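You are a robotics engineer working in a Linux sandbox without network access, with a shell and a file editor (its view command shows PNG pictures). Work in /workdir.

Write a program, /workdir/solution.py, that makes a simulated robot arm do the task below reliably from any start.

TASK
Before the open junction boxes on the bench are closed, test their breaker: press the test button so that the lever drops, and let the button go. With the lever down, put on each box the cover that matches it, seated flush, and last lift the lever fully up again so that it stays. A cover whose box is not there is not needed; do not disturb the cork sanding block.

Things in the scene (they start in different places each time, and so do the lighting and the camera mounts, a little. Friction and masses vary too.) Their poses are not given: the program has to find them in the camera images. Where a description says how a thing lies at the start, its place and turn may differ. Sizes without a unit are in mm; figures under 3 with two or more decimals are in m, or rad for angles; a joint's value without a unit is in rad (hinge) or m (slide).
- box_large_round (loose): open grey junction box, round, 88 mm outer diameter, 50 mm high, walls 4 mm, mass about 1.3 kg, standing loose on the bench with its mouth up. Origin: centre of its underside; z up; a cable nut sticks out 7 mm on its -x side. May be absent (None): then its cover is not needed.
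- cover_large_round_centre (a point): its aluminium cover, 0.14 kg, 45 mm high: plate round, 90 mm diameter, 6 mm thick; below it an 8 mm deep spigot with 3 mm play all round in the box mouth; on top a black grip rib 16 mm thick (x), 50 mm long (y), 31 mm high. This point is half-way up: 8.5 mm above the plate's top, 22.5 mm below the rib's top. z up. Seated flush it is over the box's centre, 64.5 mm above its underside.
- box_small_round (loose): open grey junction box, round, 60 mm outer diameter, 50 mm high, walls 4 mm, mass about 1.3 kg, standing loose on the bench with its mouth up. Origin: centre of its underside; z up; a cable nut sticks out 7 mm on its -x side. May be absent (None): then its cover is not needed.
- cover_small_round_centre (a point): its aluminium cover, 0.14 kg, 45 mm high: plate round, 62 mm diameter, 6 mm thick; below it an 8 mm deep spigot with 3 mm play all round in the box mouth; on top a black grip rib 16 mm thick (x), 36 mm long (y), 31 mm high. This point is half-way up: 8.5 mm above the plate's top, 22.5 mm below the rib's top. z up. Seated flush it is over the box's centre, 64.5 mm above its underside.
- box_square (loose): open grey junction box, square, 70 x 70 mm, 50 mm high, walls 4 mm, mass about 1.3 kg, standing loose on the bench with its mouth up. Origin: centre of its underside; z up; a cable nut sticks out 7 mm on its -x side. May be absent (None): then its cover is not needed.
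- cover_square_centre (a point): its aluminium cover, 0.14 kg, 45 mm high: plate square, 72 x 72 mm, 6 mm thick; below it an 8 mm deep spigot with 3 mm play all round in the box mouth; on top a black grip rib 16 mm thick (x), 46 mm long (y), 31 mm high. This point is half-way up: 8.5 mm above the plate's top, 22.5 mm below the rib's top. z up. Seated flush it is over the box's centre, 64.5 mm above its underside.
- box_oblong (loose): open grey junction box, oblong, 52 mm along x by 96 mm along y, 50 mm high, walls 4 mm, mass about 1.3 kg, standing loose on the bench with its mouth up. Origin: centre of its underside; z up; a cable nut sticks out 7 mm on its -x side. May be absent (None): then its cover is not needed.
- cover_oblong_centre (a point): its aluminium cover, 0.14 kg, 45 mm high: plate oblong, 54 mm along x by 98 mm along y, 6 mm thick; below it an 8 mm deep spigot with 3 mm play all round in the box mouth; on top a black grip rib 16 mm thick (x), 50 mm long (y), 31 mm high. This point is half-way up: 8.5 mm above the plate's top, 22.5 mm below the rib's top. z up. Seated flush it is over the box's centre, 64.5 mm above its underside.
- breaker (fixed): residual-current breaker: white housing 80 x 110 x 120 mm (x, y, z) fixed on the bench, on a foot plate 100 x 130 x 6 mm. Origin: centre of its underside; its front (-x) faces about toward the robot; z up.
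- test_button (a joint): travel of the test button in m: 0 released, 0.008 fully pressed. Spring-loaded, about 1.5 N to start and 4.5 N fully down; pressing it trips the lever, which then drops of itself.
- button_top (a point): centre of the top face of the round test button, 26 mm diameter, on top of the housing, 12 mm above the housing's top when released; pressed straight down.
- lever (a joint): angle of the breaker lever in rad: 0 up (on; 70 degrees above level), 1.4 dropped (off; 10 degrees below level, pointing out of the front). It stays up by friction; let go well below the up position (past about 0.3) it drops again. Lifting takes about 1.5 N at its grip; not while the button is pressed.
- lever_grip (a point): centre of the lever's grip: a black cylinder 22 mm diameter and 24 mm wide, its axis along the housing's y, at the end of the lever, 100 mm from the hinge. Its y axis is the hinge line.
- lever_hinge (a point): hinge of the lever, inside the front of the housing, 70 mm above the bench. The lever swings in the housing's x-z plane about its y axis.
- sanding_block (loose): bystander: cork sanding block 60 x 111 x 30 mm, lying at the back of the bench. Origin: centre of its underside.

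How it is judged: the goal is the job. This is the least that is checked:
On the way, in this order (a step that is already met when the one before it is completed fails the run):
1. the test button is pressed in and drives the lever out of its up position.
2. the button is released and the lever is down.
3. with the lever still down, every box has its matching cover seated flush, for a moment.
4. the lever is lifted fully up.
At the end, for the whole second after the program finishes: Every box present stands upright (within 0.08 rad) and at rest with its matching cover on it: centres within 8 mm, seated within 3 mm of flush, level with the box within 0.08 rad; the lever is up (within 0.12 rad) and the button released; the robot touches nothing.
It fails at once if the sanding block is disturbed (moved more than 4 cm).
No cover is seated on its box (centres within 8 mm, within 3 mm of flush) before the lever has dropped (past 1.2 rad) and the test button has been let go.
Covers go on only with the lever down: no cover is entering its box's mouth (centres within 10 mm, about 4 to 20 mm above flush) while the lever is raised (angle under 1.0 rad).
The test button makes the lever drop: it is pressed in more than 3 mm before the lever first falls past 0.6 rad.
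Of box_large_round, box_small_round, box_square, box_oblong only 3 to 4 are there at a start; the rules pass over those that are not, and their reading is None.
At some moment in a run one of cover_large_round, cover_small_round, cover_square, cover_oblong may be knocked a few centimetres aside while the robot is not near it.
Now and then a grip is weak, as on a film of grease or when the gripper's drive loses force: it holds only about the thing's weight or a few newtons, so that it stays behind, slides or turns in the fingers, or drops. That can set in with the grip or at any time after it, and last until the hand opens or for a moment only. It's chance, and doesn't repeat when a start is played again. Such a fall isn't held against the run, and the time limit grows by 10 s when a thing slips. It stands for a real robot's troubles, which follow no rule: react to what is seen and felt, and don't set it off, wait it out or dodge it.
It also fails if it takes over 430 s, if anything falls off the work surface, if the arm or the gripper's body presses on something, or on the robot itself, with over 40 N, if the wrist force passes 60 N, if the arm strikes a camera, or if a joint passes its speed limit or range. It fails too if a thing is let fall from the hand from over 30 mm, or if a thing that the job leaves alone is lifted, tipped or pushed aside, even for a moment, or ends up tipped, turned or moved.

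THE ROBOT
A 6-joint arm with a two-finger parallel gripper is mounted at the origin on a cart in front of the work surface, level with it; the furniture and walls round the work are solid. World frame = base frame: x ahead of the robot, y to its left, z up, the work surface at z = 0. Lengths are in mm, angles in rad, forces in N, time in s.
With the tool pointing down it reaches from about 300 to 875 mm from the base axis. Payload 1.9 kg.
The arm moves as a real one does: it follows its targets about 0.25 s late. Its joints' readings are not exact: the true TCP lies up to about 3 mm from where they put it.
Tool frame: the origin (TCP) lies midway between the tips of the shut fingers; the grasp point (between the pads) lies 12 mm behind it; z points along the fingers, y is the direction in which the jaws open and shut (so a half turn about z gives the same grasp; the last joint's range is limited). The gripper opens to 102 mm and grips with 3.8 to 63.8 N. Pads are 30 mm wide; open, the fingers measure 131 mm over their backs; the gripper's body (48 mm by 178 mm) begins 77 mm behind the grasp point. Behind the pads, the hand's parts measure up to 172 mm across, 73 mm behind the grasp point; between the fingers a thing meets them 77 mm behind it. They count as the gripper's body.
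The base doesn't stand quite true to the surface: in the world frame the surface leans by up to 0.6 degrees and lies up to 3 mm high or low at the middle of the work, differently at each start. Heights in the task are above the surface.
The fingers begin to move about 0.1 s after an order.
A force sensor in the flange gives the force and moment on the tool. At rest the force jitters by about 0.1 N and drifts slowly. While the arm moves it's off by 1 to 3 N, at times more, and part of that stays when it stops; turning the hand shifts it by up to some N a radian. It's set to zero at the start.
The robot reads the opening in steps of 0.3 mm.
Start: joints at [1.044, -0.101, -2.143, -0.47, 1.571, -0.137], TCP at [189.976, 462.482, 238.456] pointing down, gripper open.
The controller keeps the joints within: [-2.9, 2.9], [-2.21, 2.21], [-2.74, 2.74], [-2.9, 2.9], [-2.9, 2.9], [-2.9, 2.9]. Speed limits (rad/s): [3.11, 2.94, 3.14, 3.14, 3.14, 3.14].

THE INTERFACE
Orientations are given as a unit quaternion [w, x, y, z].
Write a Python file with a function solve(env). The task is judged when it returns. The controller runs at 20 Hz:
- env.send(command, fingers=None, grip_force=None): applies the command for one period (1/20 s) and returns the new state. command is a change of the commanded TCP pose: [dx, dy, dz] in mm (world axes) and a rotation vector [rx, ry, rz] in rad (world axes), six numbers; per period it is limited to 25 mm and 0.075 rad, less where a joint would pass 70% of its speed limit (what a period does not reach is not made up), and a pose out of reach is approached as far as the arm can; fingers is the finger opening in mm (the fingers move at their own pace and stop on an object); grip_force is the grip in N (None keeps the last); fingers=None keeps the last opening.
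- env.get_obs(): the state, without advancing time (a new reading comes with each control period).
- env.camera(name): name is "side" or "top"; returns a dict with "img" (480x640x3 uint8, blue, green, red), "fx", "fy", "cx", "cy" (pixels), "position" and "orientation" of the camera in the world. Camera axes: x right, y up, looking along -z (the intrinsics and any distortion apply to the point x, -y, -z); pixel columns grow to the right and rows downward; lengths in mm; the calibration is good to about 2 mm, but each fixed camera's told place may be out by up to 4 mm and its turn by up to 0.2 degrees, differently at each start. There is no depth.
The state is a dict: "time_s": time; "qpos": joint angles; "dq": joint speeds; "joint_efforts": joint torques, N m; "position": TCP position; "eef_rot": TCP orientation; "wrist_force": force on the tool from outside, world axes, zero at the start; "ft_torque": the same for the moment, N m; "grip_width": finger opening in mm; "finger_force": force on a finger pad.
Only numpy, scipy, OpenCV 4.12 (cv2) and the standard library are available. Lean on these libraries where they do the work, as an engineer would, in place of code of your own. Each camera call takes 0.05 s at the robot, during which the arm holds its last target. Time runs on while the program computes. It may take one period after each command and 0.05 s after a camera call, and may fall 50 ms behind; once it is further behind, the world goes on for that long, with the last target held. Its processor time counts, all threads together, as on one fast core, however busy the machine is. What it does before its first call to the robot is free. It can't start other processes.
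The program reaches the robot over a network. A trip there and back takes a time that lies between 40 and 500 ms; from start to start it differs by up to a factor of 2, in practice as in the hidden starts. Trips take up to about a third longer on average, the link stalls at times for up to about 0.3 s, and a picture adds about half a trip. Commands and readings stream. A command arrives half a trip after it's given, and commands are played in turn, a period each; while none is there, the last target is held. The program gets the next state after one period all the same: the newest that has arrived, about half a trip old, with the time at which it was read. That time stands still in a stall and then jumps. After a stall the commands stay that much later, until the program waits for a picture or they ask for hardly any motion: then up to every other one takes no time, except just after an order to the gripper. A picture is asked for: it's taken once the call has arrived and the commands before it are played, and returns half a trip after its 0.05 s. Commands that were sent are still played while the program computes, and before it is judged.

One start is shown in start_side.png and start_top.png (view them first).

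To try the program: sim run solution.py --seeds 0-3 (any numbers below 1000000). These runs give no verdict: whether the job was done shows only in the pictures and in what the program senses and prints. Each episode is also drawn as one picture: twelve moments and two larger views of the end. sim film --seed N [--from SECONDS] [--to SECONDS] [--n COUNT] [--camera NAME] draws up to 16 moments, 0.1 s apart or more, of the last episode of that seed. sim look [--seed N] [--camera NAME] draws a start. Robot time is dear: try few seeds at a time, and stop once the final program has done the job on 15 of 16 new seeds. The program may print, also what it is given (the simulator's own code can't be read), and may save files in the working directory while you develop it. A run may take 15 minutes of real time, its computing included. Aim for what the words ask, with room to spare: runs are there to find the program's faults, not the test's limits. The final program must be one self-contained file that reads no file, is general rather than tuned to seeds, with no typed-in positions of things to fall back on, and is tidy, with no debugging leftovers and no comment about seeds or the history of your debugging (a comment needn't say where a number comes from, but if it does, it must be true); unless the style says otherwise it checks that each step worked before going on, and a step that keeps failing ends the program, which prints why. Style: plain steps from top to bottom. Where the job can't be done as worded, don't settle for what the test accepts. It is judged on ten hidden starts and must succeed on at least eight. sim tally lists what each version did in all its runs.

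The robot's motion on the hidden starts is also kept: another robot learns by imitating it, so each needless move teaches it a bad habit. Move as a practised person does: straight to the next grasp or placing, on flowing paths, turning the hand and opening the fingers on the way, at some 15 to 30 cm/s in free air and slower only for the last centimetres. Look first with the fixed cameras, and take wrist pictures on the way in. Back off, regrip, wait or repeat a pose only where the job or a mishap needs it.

View /workdir/start_side.png

View /workdir/start_top.png

```bash
cd /workdir; ls -la; sim --help; sim run --help; sim look --help; sim film --help; nproc; python3 -V
```

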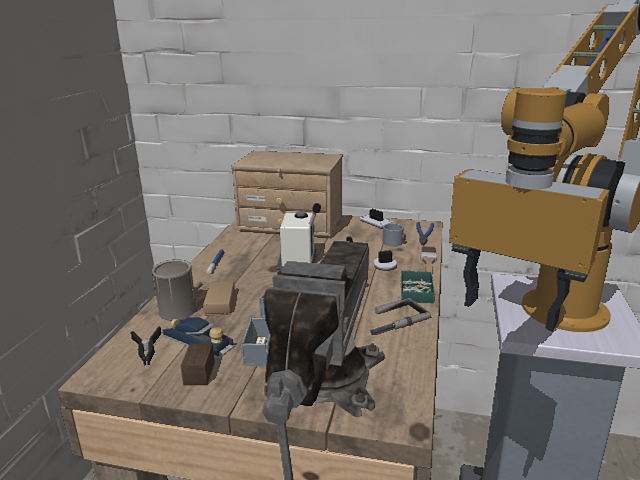

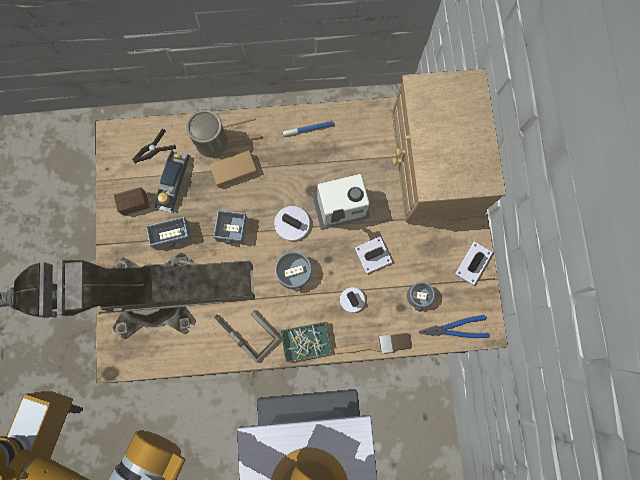

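```text
total 936
drwxr-xr-x  3 agent agent   4096 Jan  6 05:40 .
drwxr-xr-x 23 root  root    4096 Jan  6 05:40 ..
drwxr-xr-x  2 agent agent   4096 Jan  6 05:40 pics
-rw-r--r--  1 agent agent 421878 Jan  1  1970 start_side.png
-rw-r--r--  1 agent agent 523170 Jan  1  1970 start_top.png
usage: sim [-h] {run,look,film,tally} ...

positional arguments:
  {run,look,film,tally}

options:
  -h, --help            show this help message and exit
usage: sim run [-h] [--seeds SEEDS] [--film] program

positional arguments:
  program

options:
  -h, --help     show this help message and exit
  --seeds SEEDS
  --film
usage: sim look [-h] [--seed SEED] [--camera CAMERA]

options:
  -h, --help       show this help message and exit
  --seed SEED
  --camera CAMERA
usage: sim film [-h] [--seed SEED] [--from START] [--to STOP] [--n N]
                [--camera CAMERA]

options:
  -h, --help       show this help message and exit
  --seed SEED
  --from START
  --to STOP
  --n N
  --camera CAMERA
4
Python 3.13.15
```

```bash
cd /workdir; for s in 0 1 2 3; do sim look --seed $s; done; sim look --seed 4 --camera top; ls -la pics; sim tally
```

```text
picture: /workdir/pics/look_1.png
picture: /workdir/pics/look_2.png
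picture: /workdir/pics/look_3.png
picture: /workdir/pics/look_4.png
picture: /workdir/pics/look_5.png
total 2216
drwxr-xr-x 2 agent agent   4096 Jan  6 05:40 .
drwxr-xr-x 3 agent agent   4096 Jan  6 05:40 ..
-rw-r--r-- 1 agent agent 425147 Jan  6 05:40 look_1.png
-rw-r--r-- 1 agent agent 420770 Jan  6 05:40 look_2.png
-rw-r--r-- 1 agent agent 430943 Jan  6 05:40 look_3.png
-rw-r--r-- 1 agent agent 435923 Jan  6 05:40 look_4.png
-rw-r--r-- 1 agent agent 540031 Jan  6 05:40 look_5.png
no runs yet
```

```bash
cd /workdir; mkdir -p data; cat > cap.py <<'E'
import pickle, os, time, numpy as np
def solve(env):
    o=env.get_obs()
    d={'obs':o}
    for n in ('top','side'):
        d[n]=env.camera(n)
    d['top2']=env.camera('top')
    k=len(os.listdir('/workdir/data'))
    print(o)
    print({n:{a:b for a,b in d[n].items() if a!='img'} for n in ('top','side')})
    print(env.get_obs()['time_s'], np.abs(d['top2']['img'].astype(int)-d['top']['img']).mean(), [a for a in dir(env) if a[0]!='_'])
    name='/workdir/data/c_%d.pkl'%time.time_ns()
    print(name)
    pickle.dump(d,open(name,'wb'))
E
sim run cap.py --seeds 0-3; ls data
```

View /workdir/pics/look_1.png

View /workdir/pics/look_5.png

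```text
seed 0: ran (3.34 s)
  peaks (forces smoothed over 0.04 s; joint_speed as a share of its limit): {'wrist_N': 0.02, 'joint_speed': 0.0}
  printed:
    {'time_s': 0.0, 'qpos': array([ 1.04399494, -0.10089726, -2.14340288, -0.46979821,  1.57079994,
           -0.13701318]), 'dq': array([ 3.62507094e-04, -1.57638660e-04, -1.28510013e-03, -9.47107587e-04,
           -4.94807294e-04, -4.99248737e-05]), 'joint_efforts': array([-2.03177487e-04, -1.58947142e+01,  1.92179798e+01, -4.50575743e+00,
           -3.93432993e-03,  6.12466269e-03]), 'position': array([189.73289723, 462.05871584, 237.70371457]), 'eef_rot': array([ 4.17005192e-04,  8.30659757e-01,  5.56779539e-01, -8.59747493e-04]), 'wrist_force': array([0., 0., 0.]), 'ft_torque': array([-4.15078871e-05, -5.84029232e-04,  3.53285356e-04]), 'finger_force': 0.0, 'grip_width': 101.94800000000001}
    {'top': {'fx': 569.9283452284911, 'fy': 569.9283452284911, 'cx': 316.55960098873953, 'cy': 229.73333285478174, 'position': array([ 329.45445162,  -40.35262288, 1405.58952362]), 'orientation': array([-0.70193508, -0.07644609,  0.07362336,  0.70428882])}, 'side': {'fx': 530.66385613351, 'fy': 530.66385613351, 'cx': 319.7502762101749, 'cy': 233.68201716924435, 'position': array([ 271.36344927, 1156.50328321,  647.09846722]), 'orientation': array([-0.09854597, -0.0749513 ,  0.54969093,  0.82614216])}}
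    1.8417 2.1949338107638887 ['MotionError', 'camera', 'get_obs', 'send']
    /workdir/data/c_1799214068191155633.pkl
seed 1: ran (3.24 s)
  peaks (forces smoothed over 0.04 s; joint_speed as a share of its limit): {'wrist_N': 0.02, 'joint_speed': 0.0}
  printed:
    {'time_s': 0.0, 'qpos': array([ 1.04400503, -0.10128126, -2.1434149 , -0.46979923,  1.57080366,
           -0.13699686]), 'dq': array([-0.00013174,  0.00014998, -0.00071397,  0.00045992,  0.00082135,
            0.00068757]), 'joint_efforts': array([-1.32249514e-01, -1.86075186e+01,  1.93102375e+01, -4.51665889e+00,
            8.50041558e-03,  1.40364301e-02]), 'position': array([189.7346521 , 462.07344323, 237.88756157]), 'eef_rot': array([ 3.33631586e-04,  8.30661625e-01,  5.56777041e-01, -6.92906283e-04]), 'wrist_force': array([0., 0., 0.]), 'ft_torque': array([0.00676923, 0.00451256, 0.00255072]), 'finger_force': 0.0, 'grip_width': 101.94800000000001}
    {'top': {'fx': 569.9283452284911, 'fy': 569.9283452284911, 'cx': 316.55960098873953, 'cy': 229.73333285478174, 'position': array([ 343.06080482,  -43.20785188, 1401.9111667 ]), 'orientation': array([-0.69768134, -0.0610889 ,  0.06598082,  0.71074287])}, 'side': {'fx': 530.66385613351, 'fy': 530.66385613351, 'cx': 319.7502762101749, 'cy': 233.68201716924435, 'position': array([ 294.2594614 , 1165.64846403,  662.33084046]), 'orientation': array([-0.09693024, -0.06332521,  0.54412624,  0.83097598])}}
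    1.7083 2.2545887586805557 ['MotionError', 'camera', 'get_obs', 'send']
    /workdir/data/c_1799214068405938516.pkl
seed 2: ran (2.78 s)
  peaks (forces smoothed over 0.04 s; joint_speed as a share of its limit): {'wrist_N': 0.02, 'joint_speed': 0.0}
  printed:
    {'time_s': 0.0, 'qpos': array([ 1.04400862, -0.10089011, -2.14340653, -0.46979678,  1.57079502,
           -0.13699204]), 'dq': array([-0.0002845 , -0.00026131,  0.00052834,  0.00029698,  0.00041827,
           -0.0006453 ]), 'joint_efforts': array([ 3.17073964e-02, -1.59860547e+01,  1.91982521e+01, -4.50273029e+00,
           -1.52849988e-03, -1.09456508e-02]), 'position': array([189.72650058, 462.05884276, 237.69793611]), 'eef_rot': array([ 4.21911055e-04,  8.30661826e-01,  5.56776442e-01, -8.64161586e-04]), 'wrist_force': array([0., 0., 0.]), 'ft_torque': array([-0.00010392,  0.00098342,  0.00074159]), 'finger_force': 0.0, 'grip_width': 101.94800000000001}
    {'top': {'fx': 569.9283452284911, 'fy': 569.9283452284911, 'cx': 316.55960098873953, 'cy': 229.73333285478174, 'position': array([ 313.47029621,  -60.43687975, 1425.40124257]), 'orientation': array([-0.69417859, -0.07764172,  0.06934971,  0.71223484])}, 'side': {'fx': 530.66385613351, 'fy': 530.66385613351, 'cx': 319.7502762101749, 'cy': 233.68201716924435, 'position': array([ 292.1461932 , 1154.43019232,  662.57344087]), 'orientation': array([-0.09687656, -0.0787961 ,  0.54280717,  0.83052182])}}
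    1.275 2.2254654947916666 ['MotionError', 'camera', 'get_obs', 'send']
    /workdir/data/c_1799214067964661122.pkl
seed 3: ran (3.0 s)
  peaks (forces smoothed over 0.04 s; joint_speed as a share of its limit): {'wrist_N': 0.03, 'joint_speed': 0.0}
  printed:
    {'time_s': 0.0, 'qpos': array([ 1.04399872, -0.10089073, -2.1434126 , -0.46979753,  1.5708064 ,
           -0.13700013]), 'dq': array([-0.00031286,  0.00038014,  0.00062922, -0.00024227, -0.00012011,
           -0.00065345]), 'joint_efforts': array([ 1.67406531e-01, -1.60244484e+01,  1.91893079e+01, -4.48484262e+00,
            1.58571095e-02, -2.10008509e-03]), 'position': array([189.72759031, 462.0564014 , 237.69518232]), 'eef_rot': array([ 4.17816585e-04,  8.30662332e-01,  5.56775683e-01, -8.68769499e-04]), 'wrist_force': array([0., 0., 0.]), 'ft_torque': array([-0.00532904,  0.00083467,  0.00406246]), 'finger_force': 0.0, 'grip_width': 101.94800000000001}
    {'top': {'fx': 569.9283452284911, 'fy': 569.9283452284911, 'cx': 316.55960098873953, 'cy': 229.73333285478174, 'position': array([ 317.37238599,  -55.18019071, 1416.79111449]), 'orientation': array([-0.69871814, -0.07522053,  0.06952483,  0.70802622])}, 'side': {'fx': 530.66385613351, 'fy': 530.66385613351, 'cx': 319.7502762101749, 'cy': 233.68201716924435, 'position': array([ 264.45825097, 1153.77979053,  649.5223644 ]), 'orientation': array([-0.12068075, -0.06984288,  0.54388389,  0.82749528])}}
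    1.55 2.24220703125 ['MotionError', 'camera', 'get_obs', 'send']
    /workdir/data/c_1799214067505662834.pkl
4 run
c_1799214067505662834.pkl
c_1799214067964661122.pkl
c_1799214068191155633.pkl
c_1799214068405938516.pkl
```

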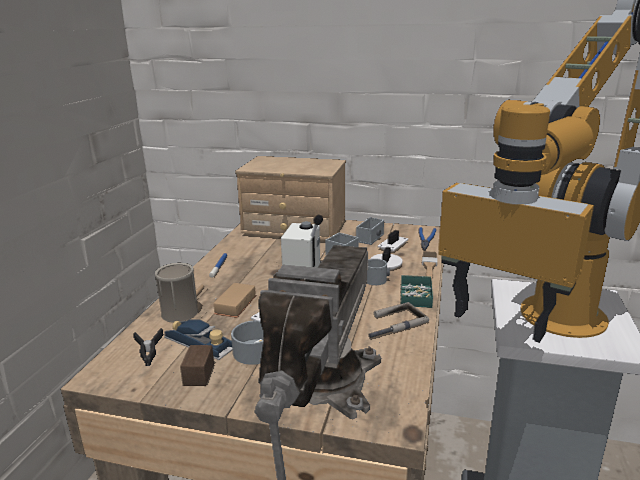

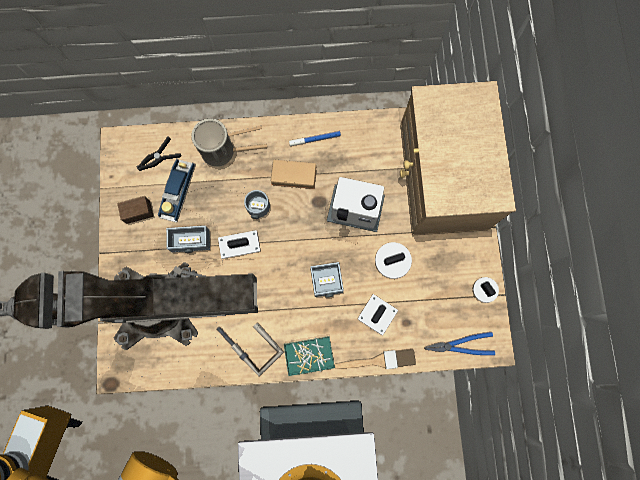

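```bash
cd /workdir; cat > util.py <<'E'
import pickle,glob,numpy as np,cv2
from scipy.spatial.transform import Rotation as R
def rot(q): return R.from_quat([q[1],q[2],q[3],q[0]]).as_matrix()
def proj(c,P):
    p=(np.asarray(P,float)-c['position'])@rot(c['orientation'])
    return np.stack([c['cx']+c['fx']*p[...,0]/-p[...,2], c['cy']+c['fy']*-p[...,1]/-p[...,2]],-1)
def back(c,uv,z):
    d=rot(c['orientation'])@np.array([(uv[0]-c['cx'])/c['fx'],-(uv[1]-c['cy'])/c['fy'],-1])
    return c['position']+d*(z-c['position'][2])/d[2]
def rect(c,z,x0=200,x1=950,y0=-600,y1=600,s=1.):
    X,Y=np.meshgrid(np.arange(x1,x0,-s),np.arange(y1,y0,-s),indexing='ij')
    uv=proj(c,np.stack([X,Y,np.full_like(X,z)],-1).astype(float)).astype('f4')
    return cv2.remap(c['img'],uv[...,0],uv[...,1],cv2.INTER_CUBIC)
def load(): return [pickle.load(open(f,'rb')) for f in sorted(glob.glob('/workdir/data/c_*'))]
E
python3 -c "
from util import *
D=load()
for i,d in enumerate(D):
    im=rect(d['top'],0,s=.8)
    for x in range(200,951,100): cv2.putText(im,str(x),(0,int((950-x)/.8)),0,.5,(0,0,255)); cv2.line(im,(0,int((950-x)/.8)),(40,int((950-x)/.8)),(0,0,255))
    for y in range(-600,601,100): cv2.putText(im,str(y),(int((600-y)/.8),20),0,.5,(0,0,255)); cv2.line(im,(int((600-y)/.8),0),(int((600-y)/.8),40),(0,0,255))
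    cv2.imwrite('pics/r%d.png'%i,im)
"; for s in $(seq 10 33); do sim look --seed $s --camera top; done >/dev/null; python3 -c "
import cv2,numpy as np
ims=[cv2.imread('/workdir/pics/look_%d.png'%i)[70:400,60:540] for i in range(6,30)]
for k in range(2): cv2.imwrite('/workdir/pics/m%d.png'%k,np.vstack([np.hstack(ims[k*12+r*4:k*12+r*4+4]) for r in range(3)]))"
```

View /workdir/pics/r0.png

View /workdir/pics/r2.png

View /workdir/pics/m0.png

View /workdir/pics/m1.png

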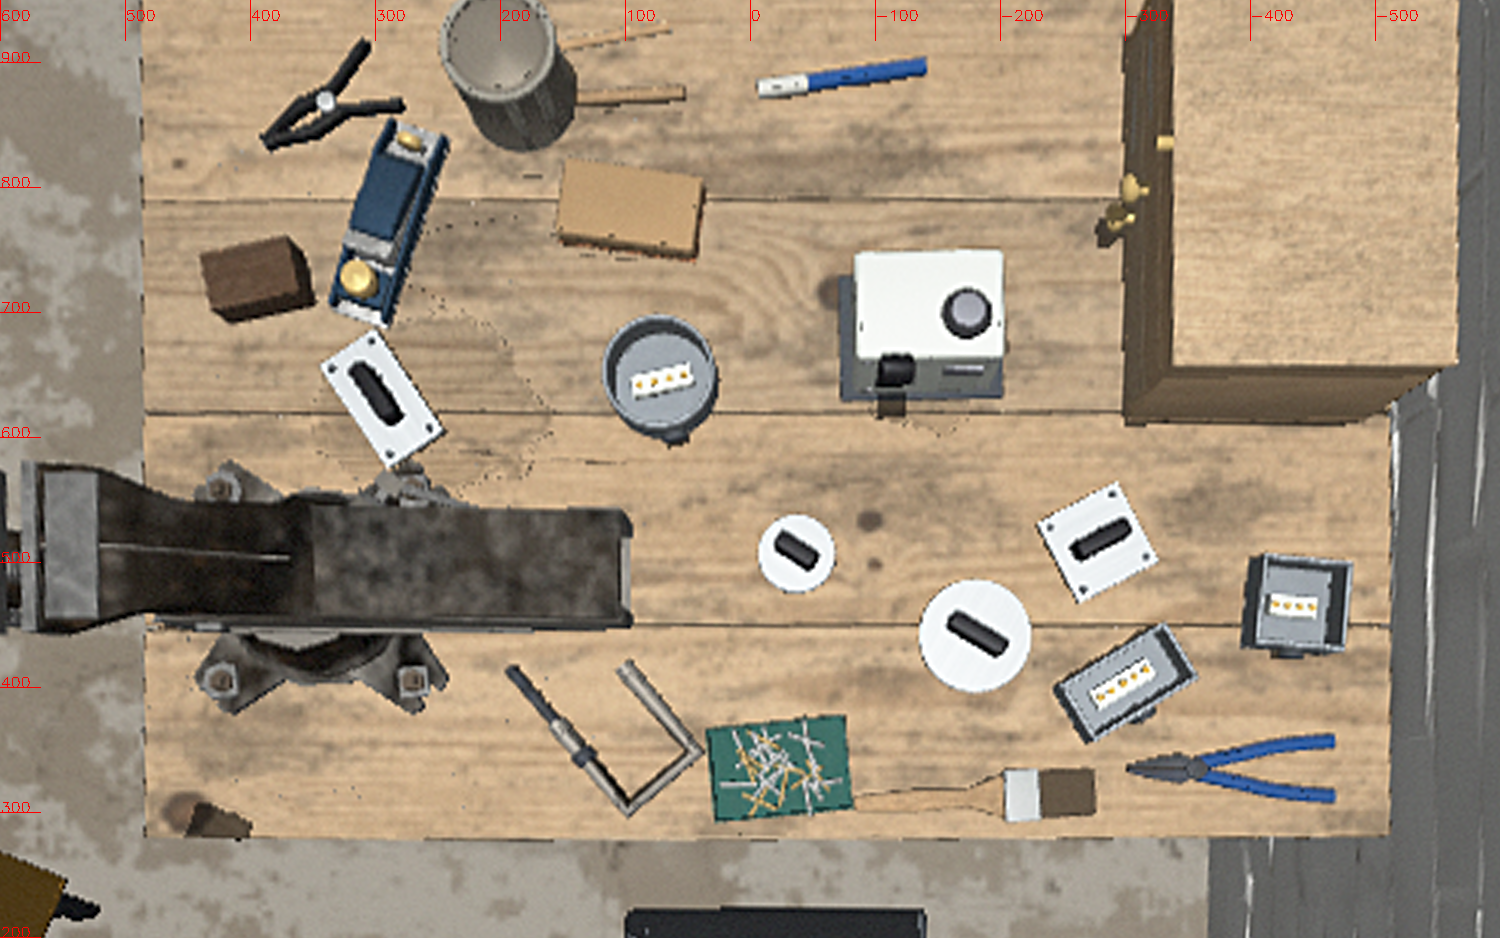

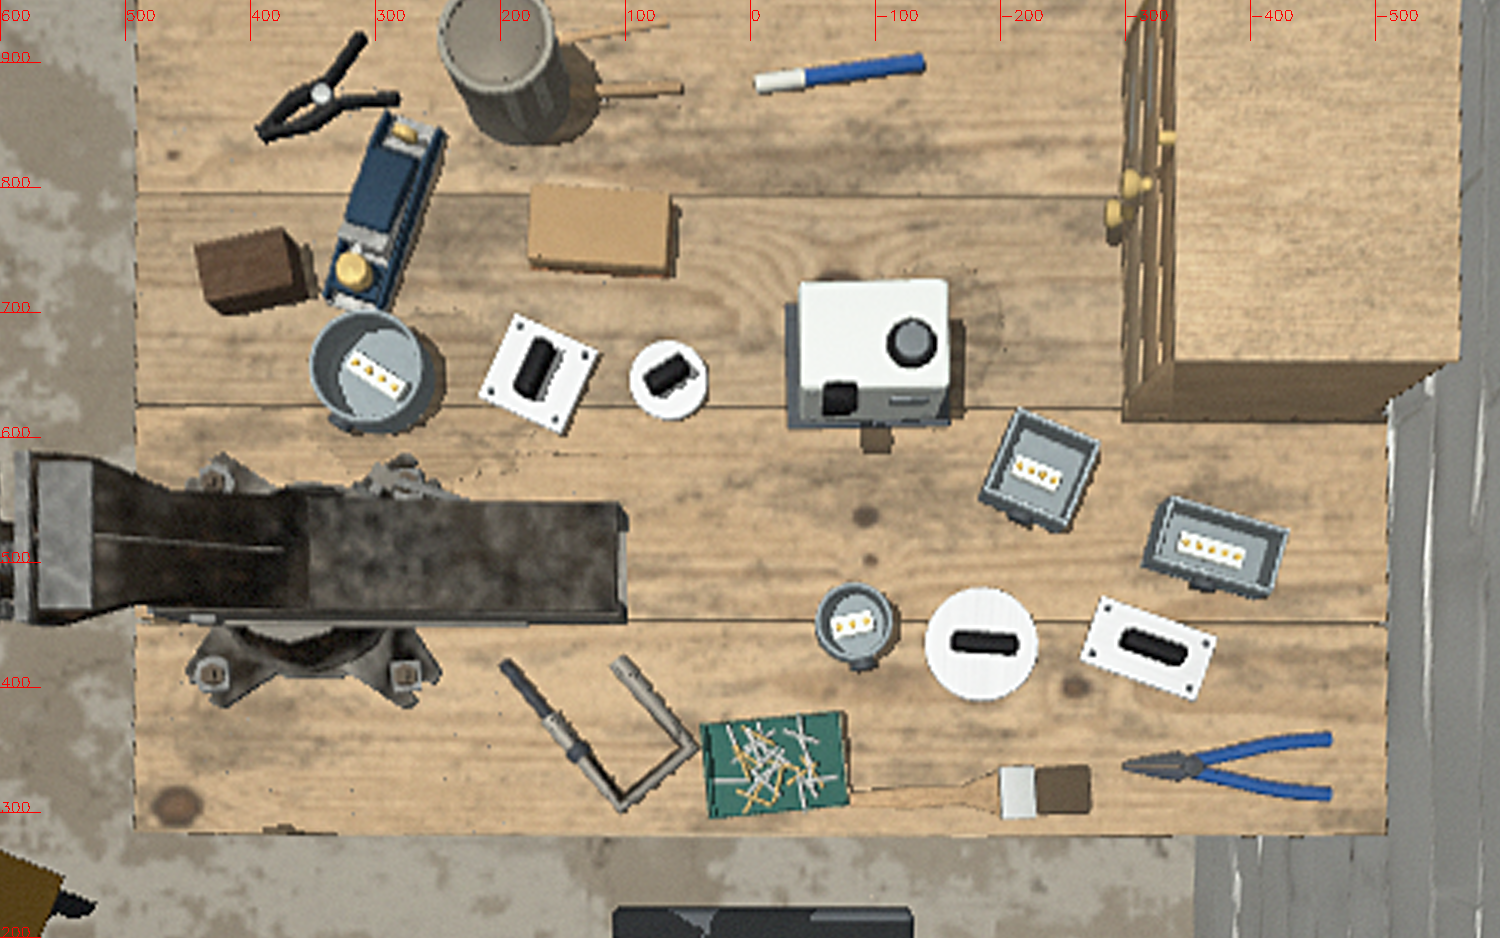

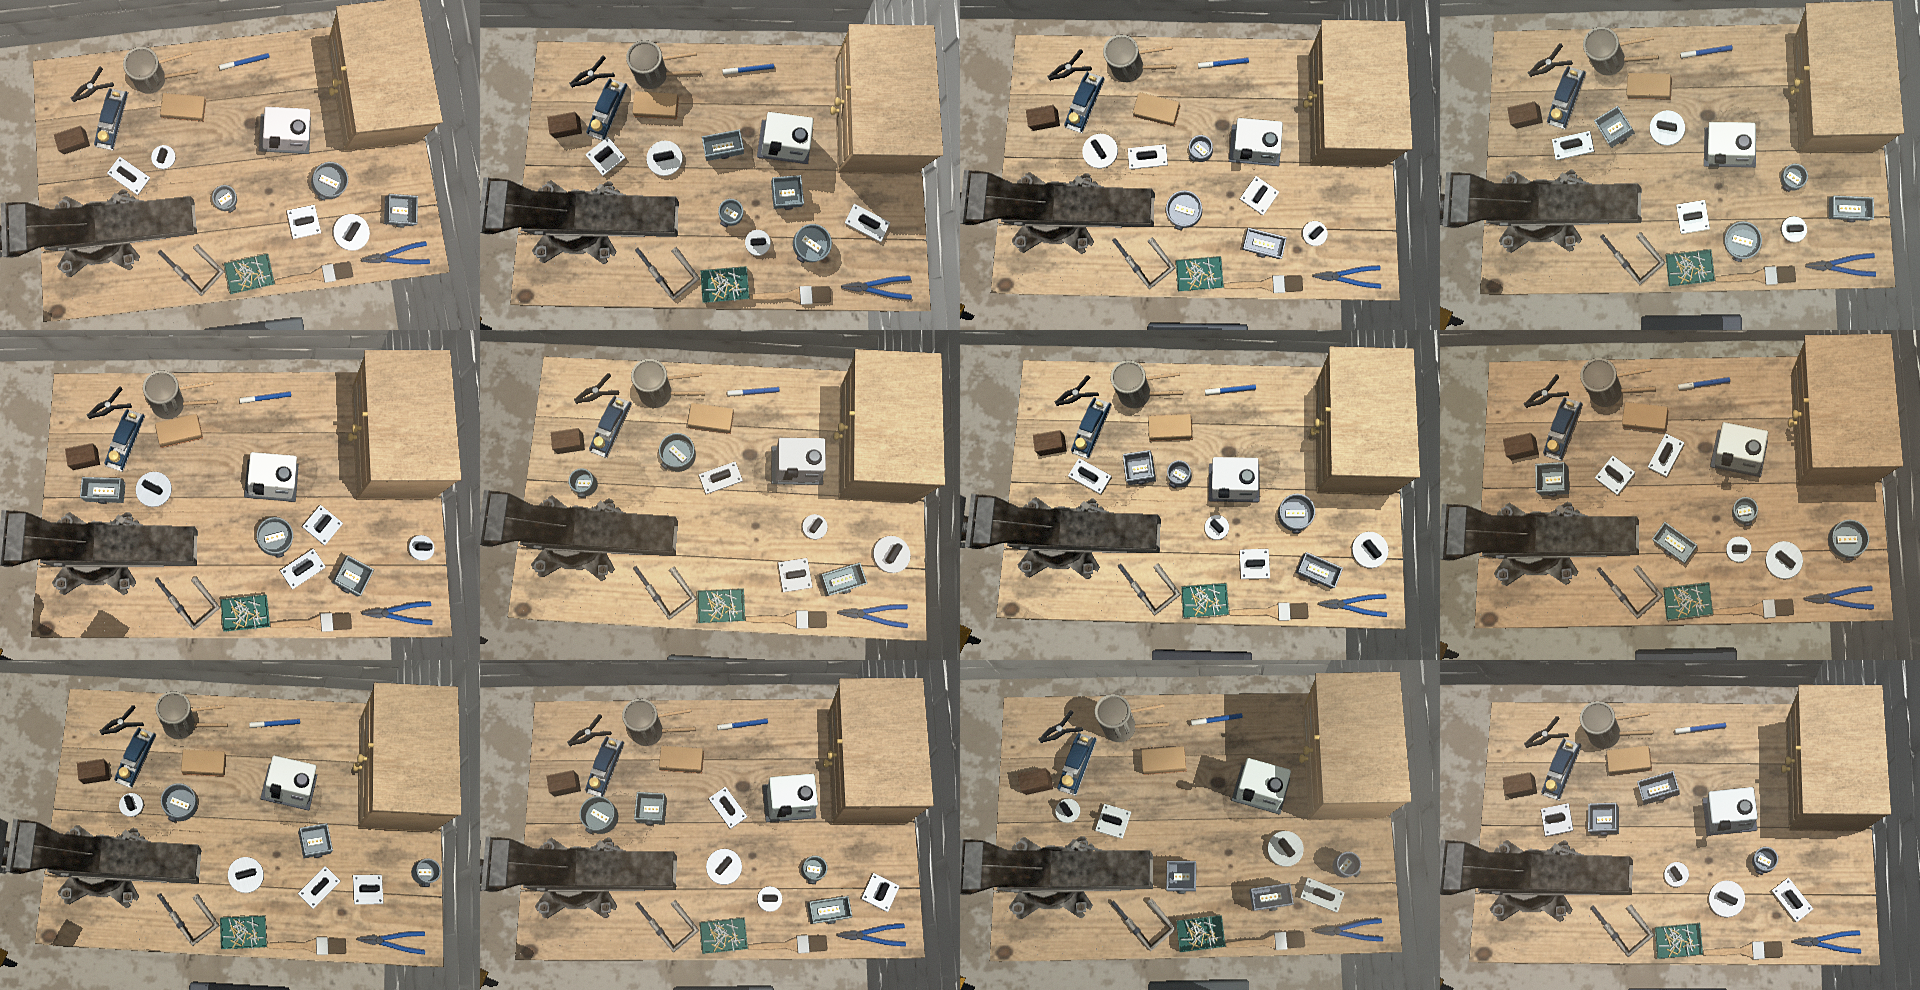

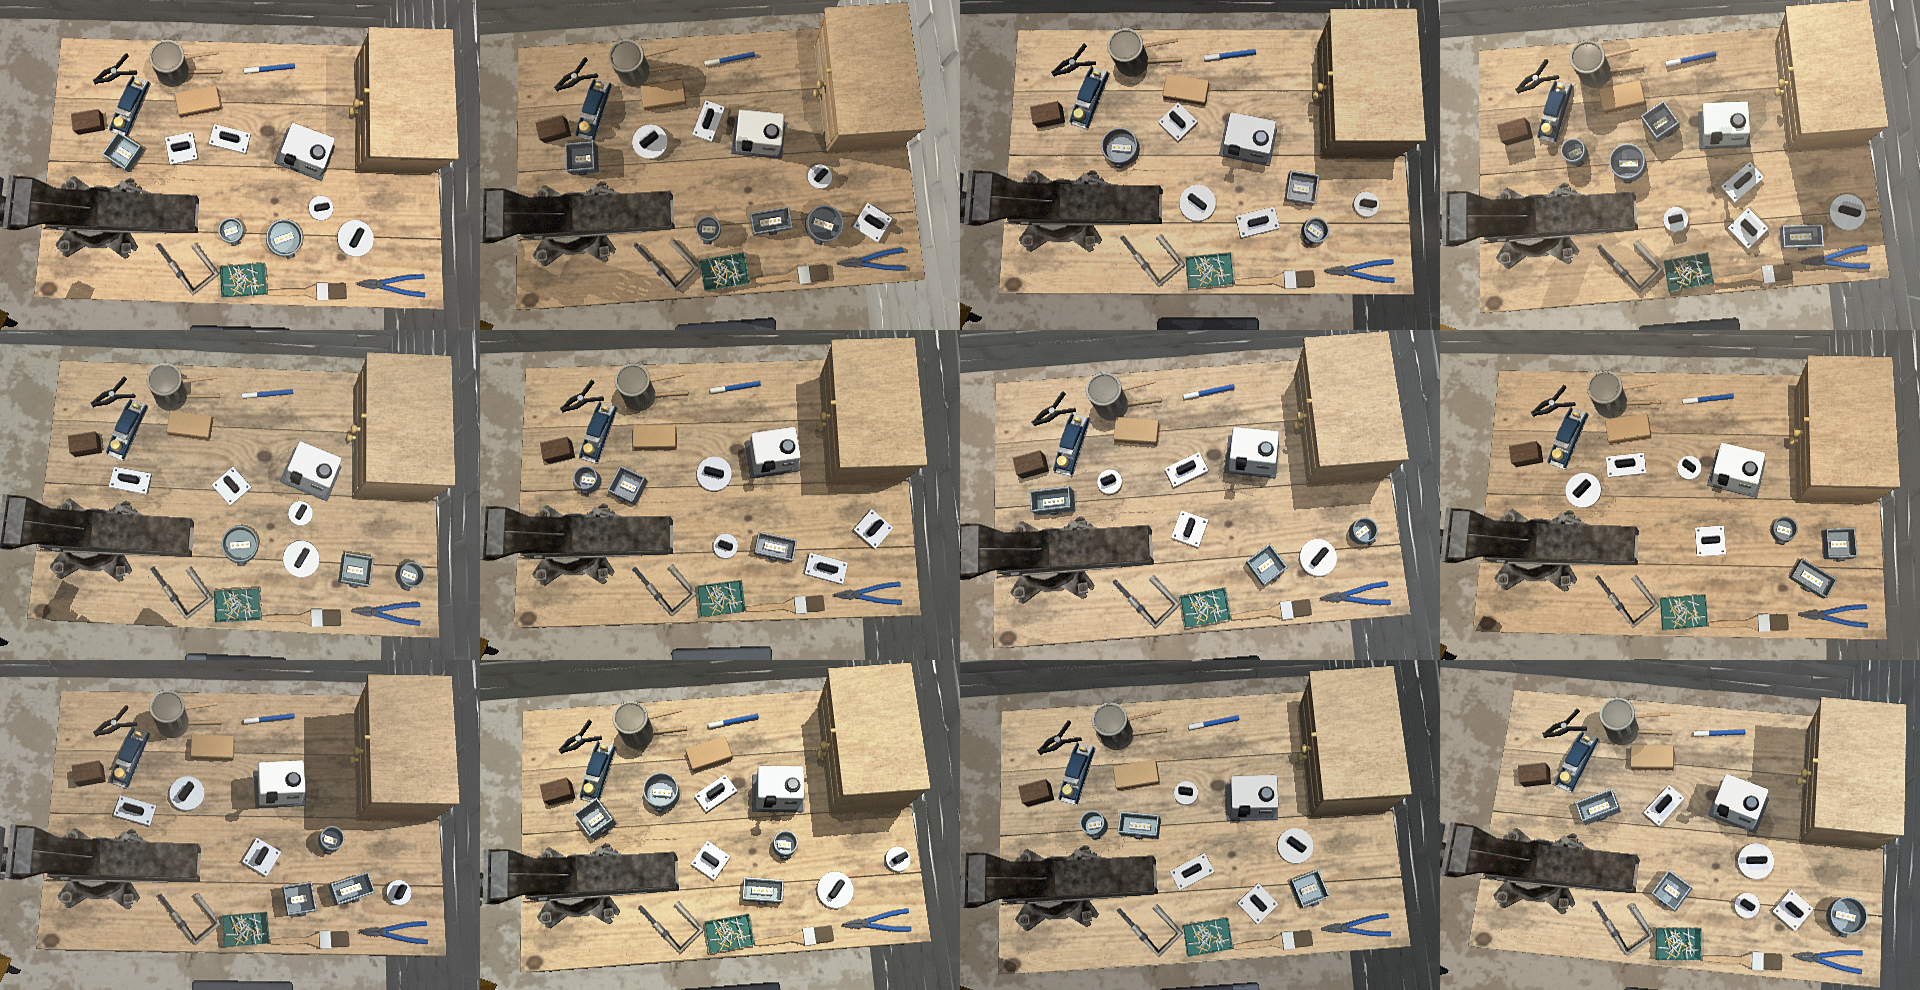

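```bash
cd /workdir; python3 -c "
from util import *
D=load()
d=D[2]
cv2.imwrite('pics/a.png',cv2.resize(d['side']['img'][130:440,200:460],None,fx=4,fy=4,interpolation=cv2.INTER_CUBIC))
cv2.imwrite('pics/b.png',cv2.resize(d['top']['img'][160:330,280:500],None,fx=7,fy=7,interpolation=cv2.INTER_NEAREST))
cv2.imwrite('pics/c.png',cv2.resize(d['top']['img'][220:380,0:280],None,fx=5,fy=5,interpolation=cv2.INTER_CUBIC))
cv2.imwrite('pics/d.png',cv2.resize(d['side']['img'][60:360,420:640],None,fx=4,fy=4,interpolation=cv2.INTER_CUBIC))
print(d['top']['position'],d['side']['position'])
"
```

View /workdir/pics/a.png

View /workdir/pics/b.png

View /workdir/pics/c.png

View /workdir/pics/d.png

```text
[ 329.45445162  -40.35262288 1405.58952362] [ 271.36344927 1156.50328321  647.09846722]
```

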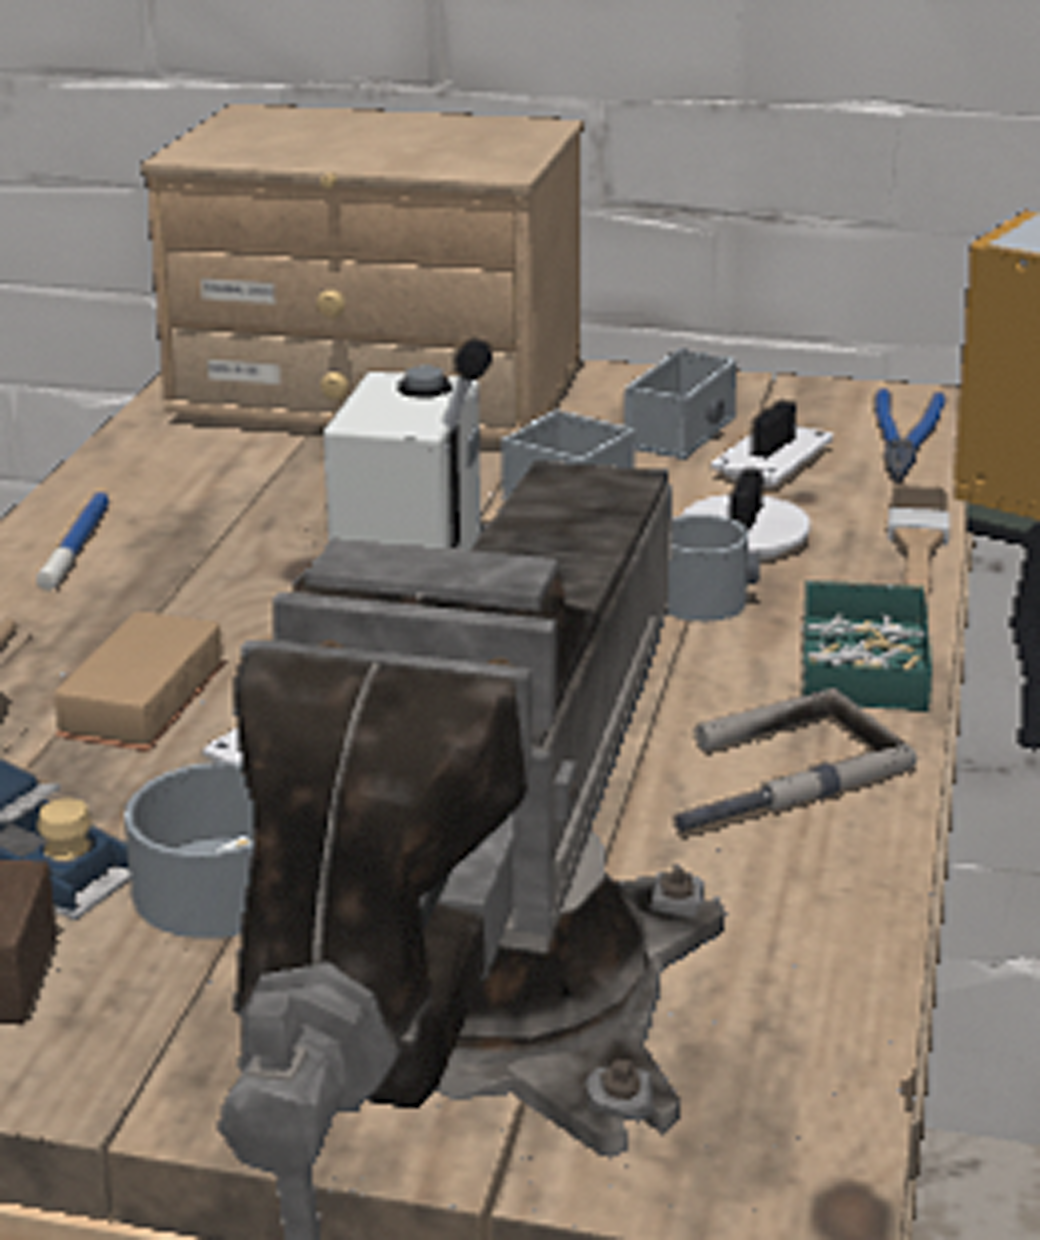

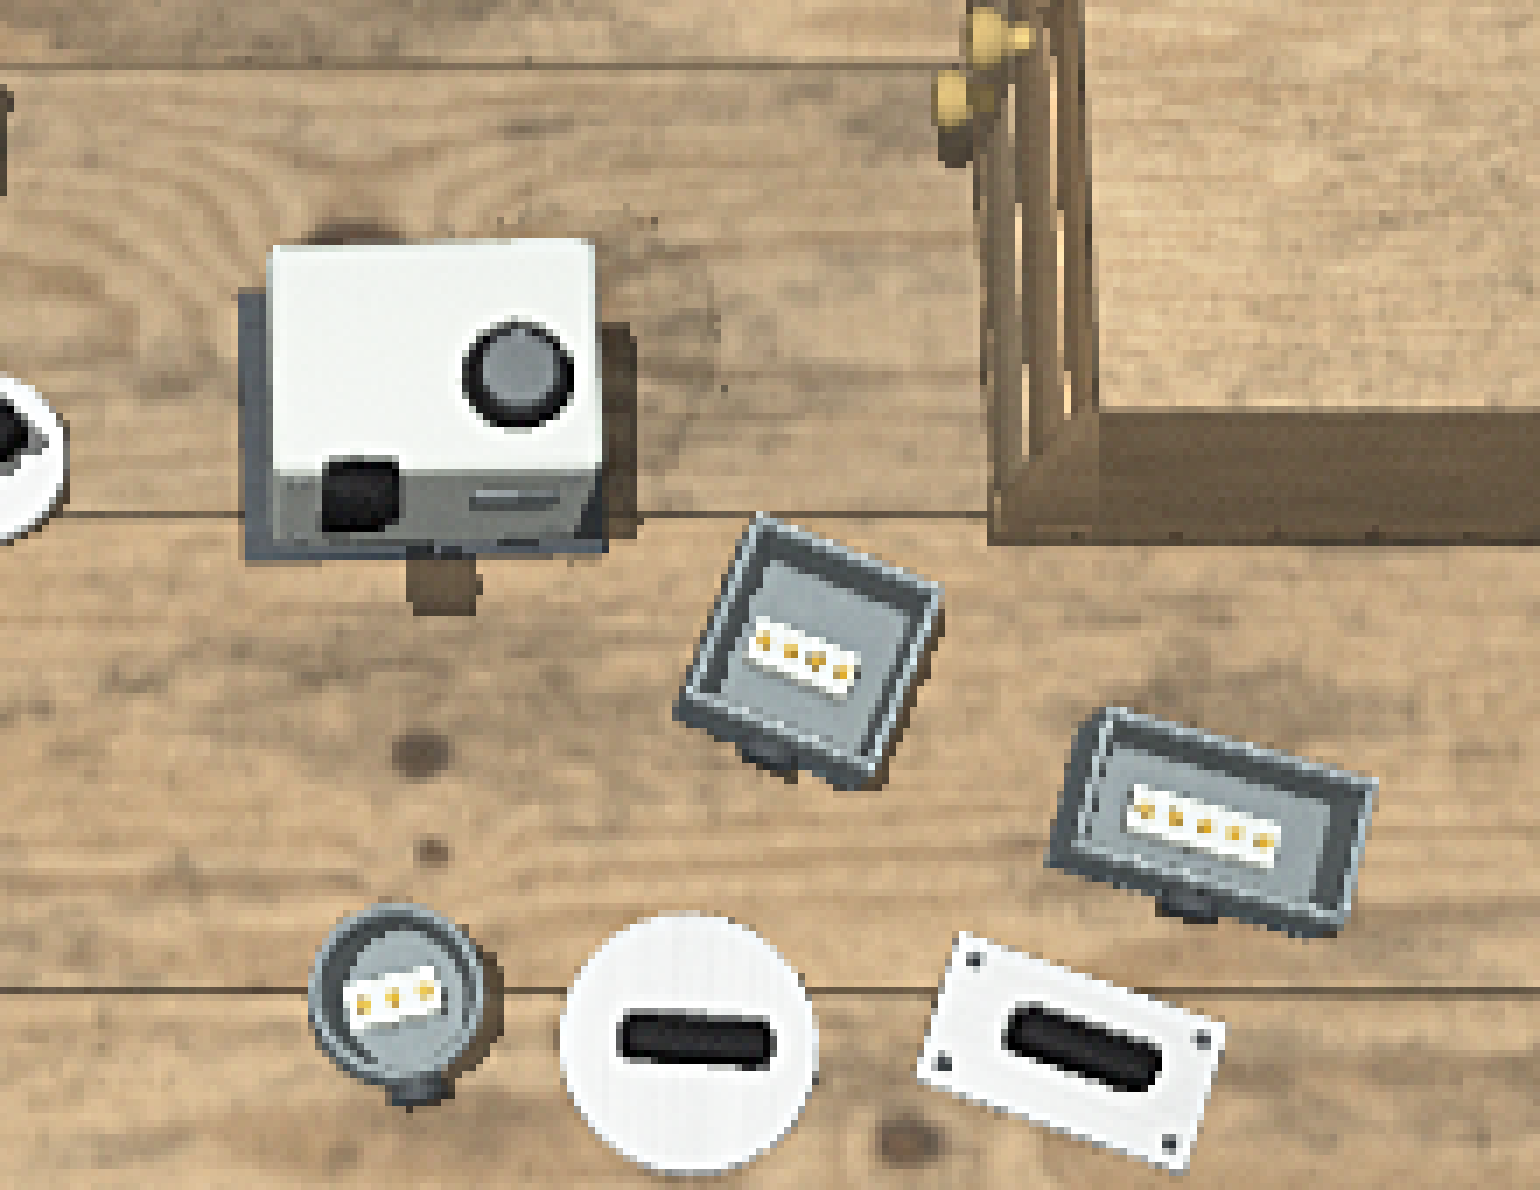

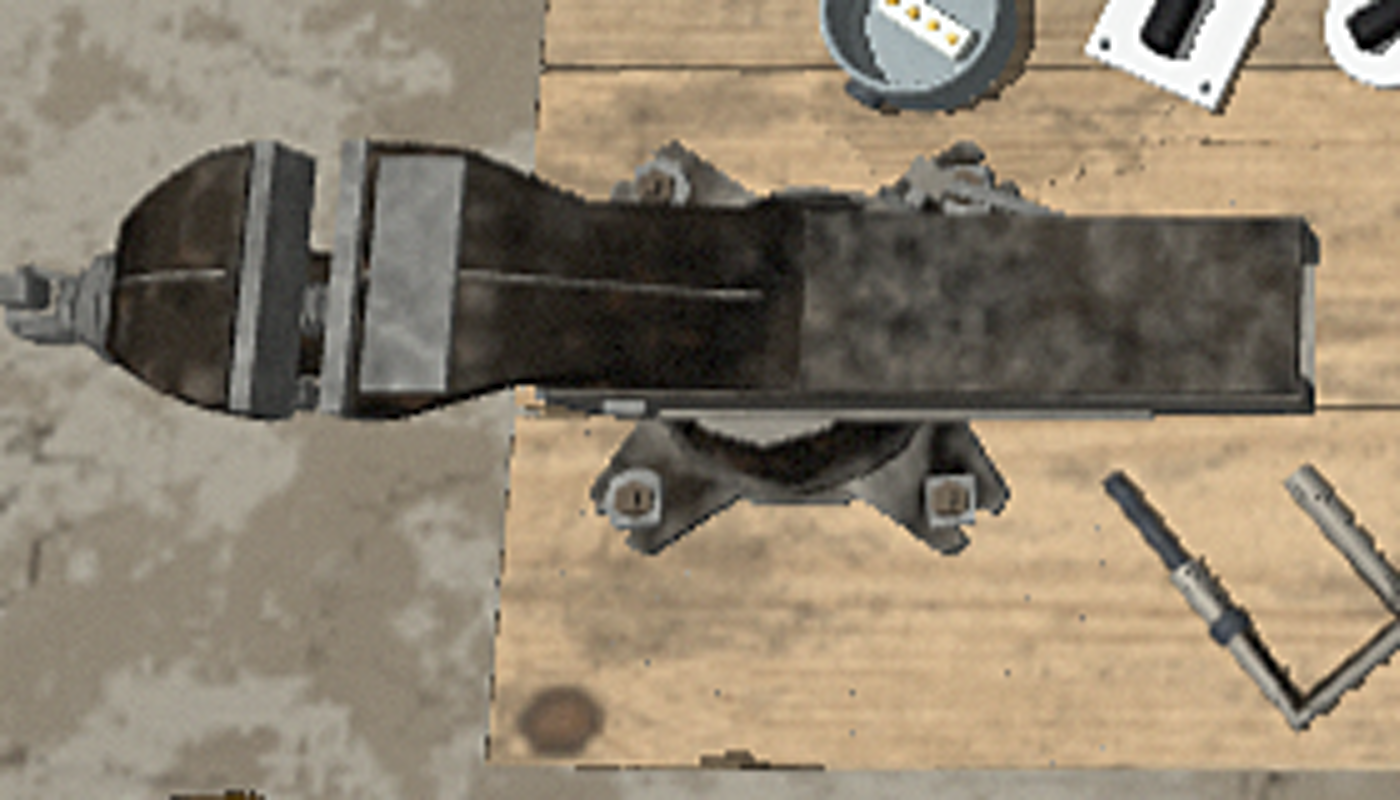

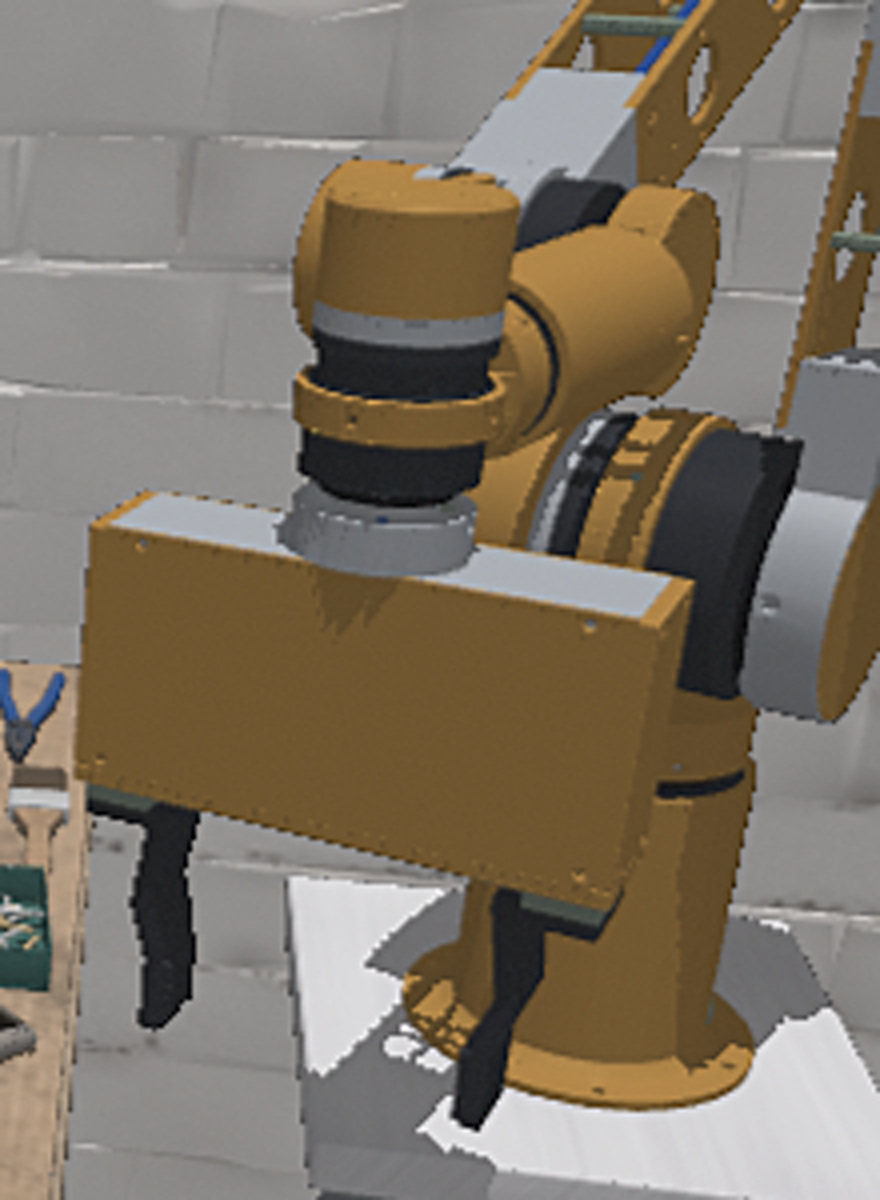

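```bash
cd /workdir; cat >> util.py <<'E'
def ray(c,uv):
    d=rot(c['orientation'])@np.array([(uv[0]-c['cx'])/c['fx'],-(uv[1]-c['cy'])/c['fy'],-1]);return d/np.linalg.norm(d)
def tri(c1,u1,c2,u2):
    A=0;b=0
    for c,u in((c1,u1),(c2,u2)):
        d=ray(c,u);M=np.eye(3)-np.outer(d,d);A=A+M;b=b+M@c['position']
    P=np.linalg.solve(A,b);return P.round(1),(proj(c1,P)-u1).round(1),(proj(c2,P)-u2).round(1)
E
python3 -c "
from util import *
d=load()[2];T=d['top'];S=d['side']
a=lambda x,y:np.array([200+(x+.5)/4-.5,130+(y+.5)/4-.5])
b=lambda x,y:np.array([280+(x+.5)/7-.5,160+(y+.5)/7-.5])
c=lambda x,y:np.array([0+(x+.5)/5-.5,220+(y+.5)/5-.5])
dd=lambda x,y:np.array([420+(x+.5)/4-.5,60+(y+.5)/4-.5])
print('cab',tri(T,b(1098,410),S,a(530,187)))
print('vise end near',tri(T,c(1297,392),S,a(666,472)))
print('vise end far',tri(T,c(1300,218),S,a(535,463)))
print('jaw',tri(T,c(465,157),S,a(325,541)),tri(T,c(445,390),S,a(556,560)))
print('jaw2',tri(T,c(250,143),S,a(243,648)),tri(T,c(228,408),S,a(515,680)))
print('brk',tri(T,b(272,246),S,a(326,430)),tri(T,b(274,472),S,a(445,437)))
print('grip',tri(T,b(360,493),S,a(473,358)))
print('btn',tri(T,b(520,370),S,a(425,372)))
for p in [(272,246),(274,472),(592,238),(602,468)]: print(back(T,b(*p),120))
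print(back(T,b(520,370),132),back(T,b(360,493),164))
o=d['obs'];Rr=rot(o['eef_rot']);print(Rr)
for h in (85,89,170,175,180):
  print(h,[((proj(S,o['position']+Rr@[x,y,-h])-[420,60]+.5)*4).round() for x in(-24,24) for y in (-89,89)])
print((proj(S,o['position']+Rr@[0,51,0])-[420,60]+.5)*4,(proj(S,o['position']+Rr@[0,-51,0])-[420,60]+.5)*4)
"
```

```text
cab (array([ 610.6, -295.1,  207. ]), array([0.2, 1. ]), array([-0.7, -0.1]))
vise end near (array([444.5,  89.6, 163.8]), array([0.1, 0.8]), array([-0.8, -0.1]))
vise end far (array([520.1,  89.6, 162.4]), array([0.2, 1.2]), array([-1.2, -0.2]))
jaw (array([531.2, 417.8, 268.5]), array([0.2, 0.7]), array([-0.8, -0.2])) (array([435.8, 417.6, 270.1]), array([0.1, 1.2]), array([-1.5, -0.2]))
jaw2 (array([536.1, 506.2, 266.4]), array([0.4, 1.4]), array([-2. , -0.5])) (array([430.5, 505.9, 265.3]), array([0.1, 0.6]), array([-0.8, -0.1]))
brk (array([689.2, -40.9, 113.8]), array([0.3, 1.4]), array([-1.2, -0.3])) (array([610.3, -41.3, 115.9]), array([0.3, 1.7]), array([-1.5, -0.3]))
grip (array([595.8, -68.3, 160.3]), array([0.1, 0.8]), array([-0.7, -0.1]))
btn (array([ 644. , -122.3,  126.1]), array([0.2, 0.9]), array([-0.8, -0.2]))
[690.78388969 -40.20933903 120.        ]
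[613.45623995 -40.59264828 120.        ]
[ 693.11670689 -147.13753656  120.        ]
[ 614.39215028 -148.82232009  120.        ]
[ 644.82490227 -121.56423522  132.        ] [596.7852159  -67.93429839 164.        ]
[[ 3.79991612e-01  9.24989430e-01 -9.63955371e-04]
 [ 9.24987996e-01 -3.79992742e-01 -1.65015849e-03]
 [-1.89267520e-03 -2.64600763e-04 -9.99998174e-01]]
85 [array([641., 869.]), array([129., 744.]), array([604., 928.]), array([ 73., 789.])]
89 [array([643., 858.]), array([129., 734.]), array([607., 916.]), array([ 74., 779.])]
170 [array([688., 626.]), array([147., 527.]), array([652., 674.]), array([ 90., 564.])]
175 [array([690., 611.]), array([148., 514.]), array([655., 658.]), array([ 91., 550.])]
180 [array([693., 596.]), array([150., 501.]), array([658., 642.]), array([ 92., 536.])]
[180.20255843 998.95861305] [ 463.11702689 1086.69075438]
```

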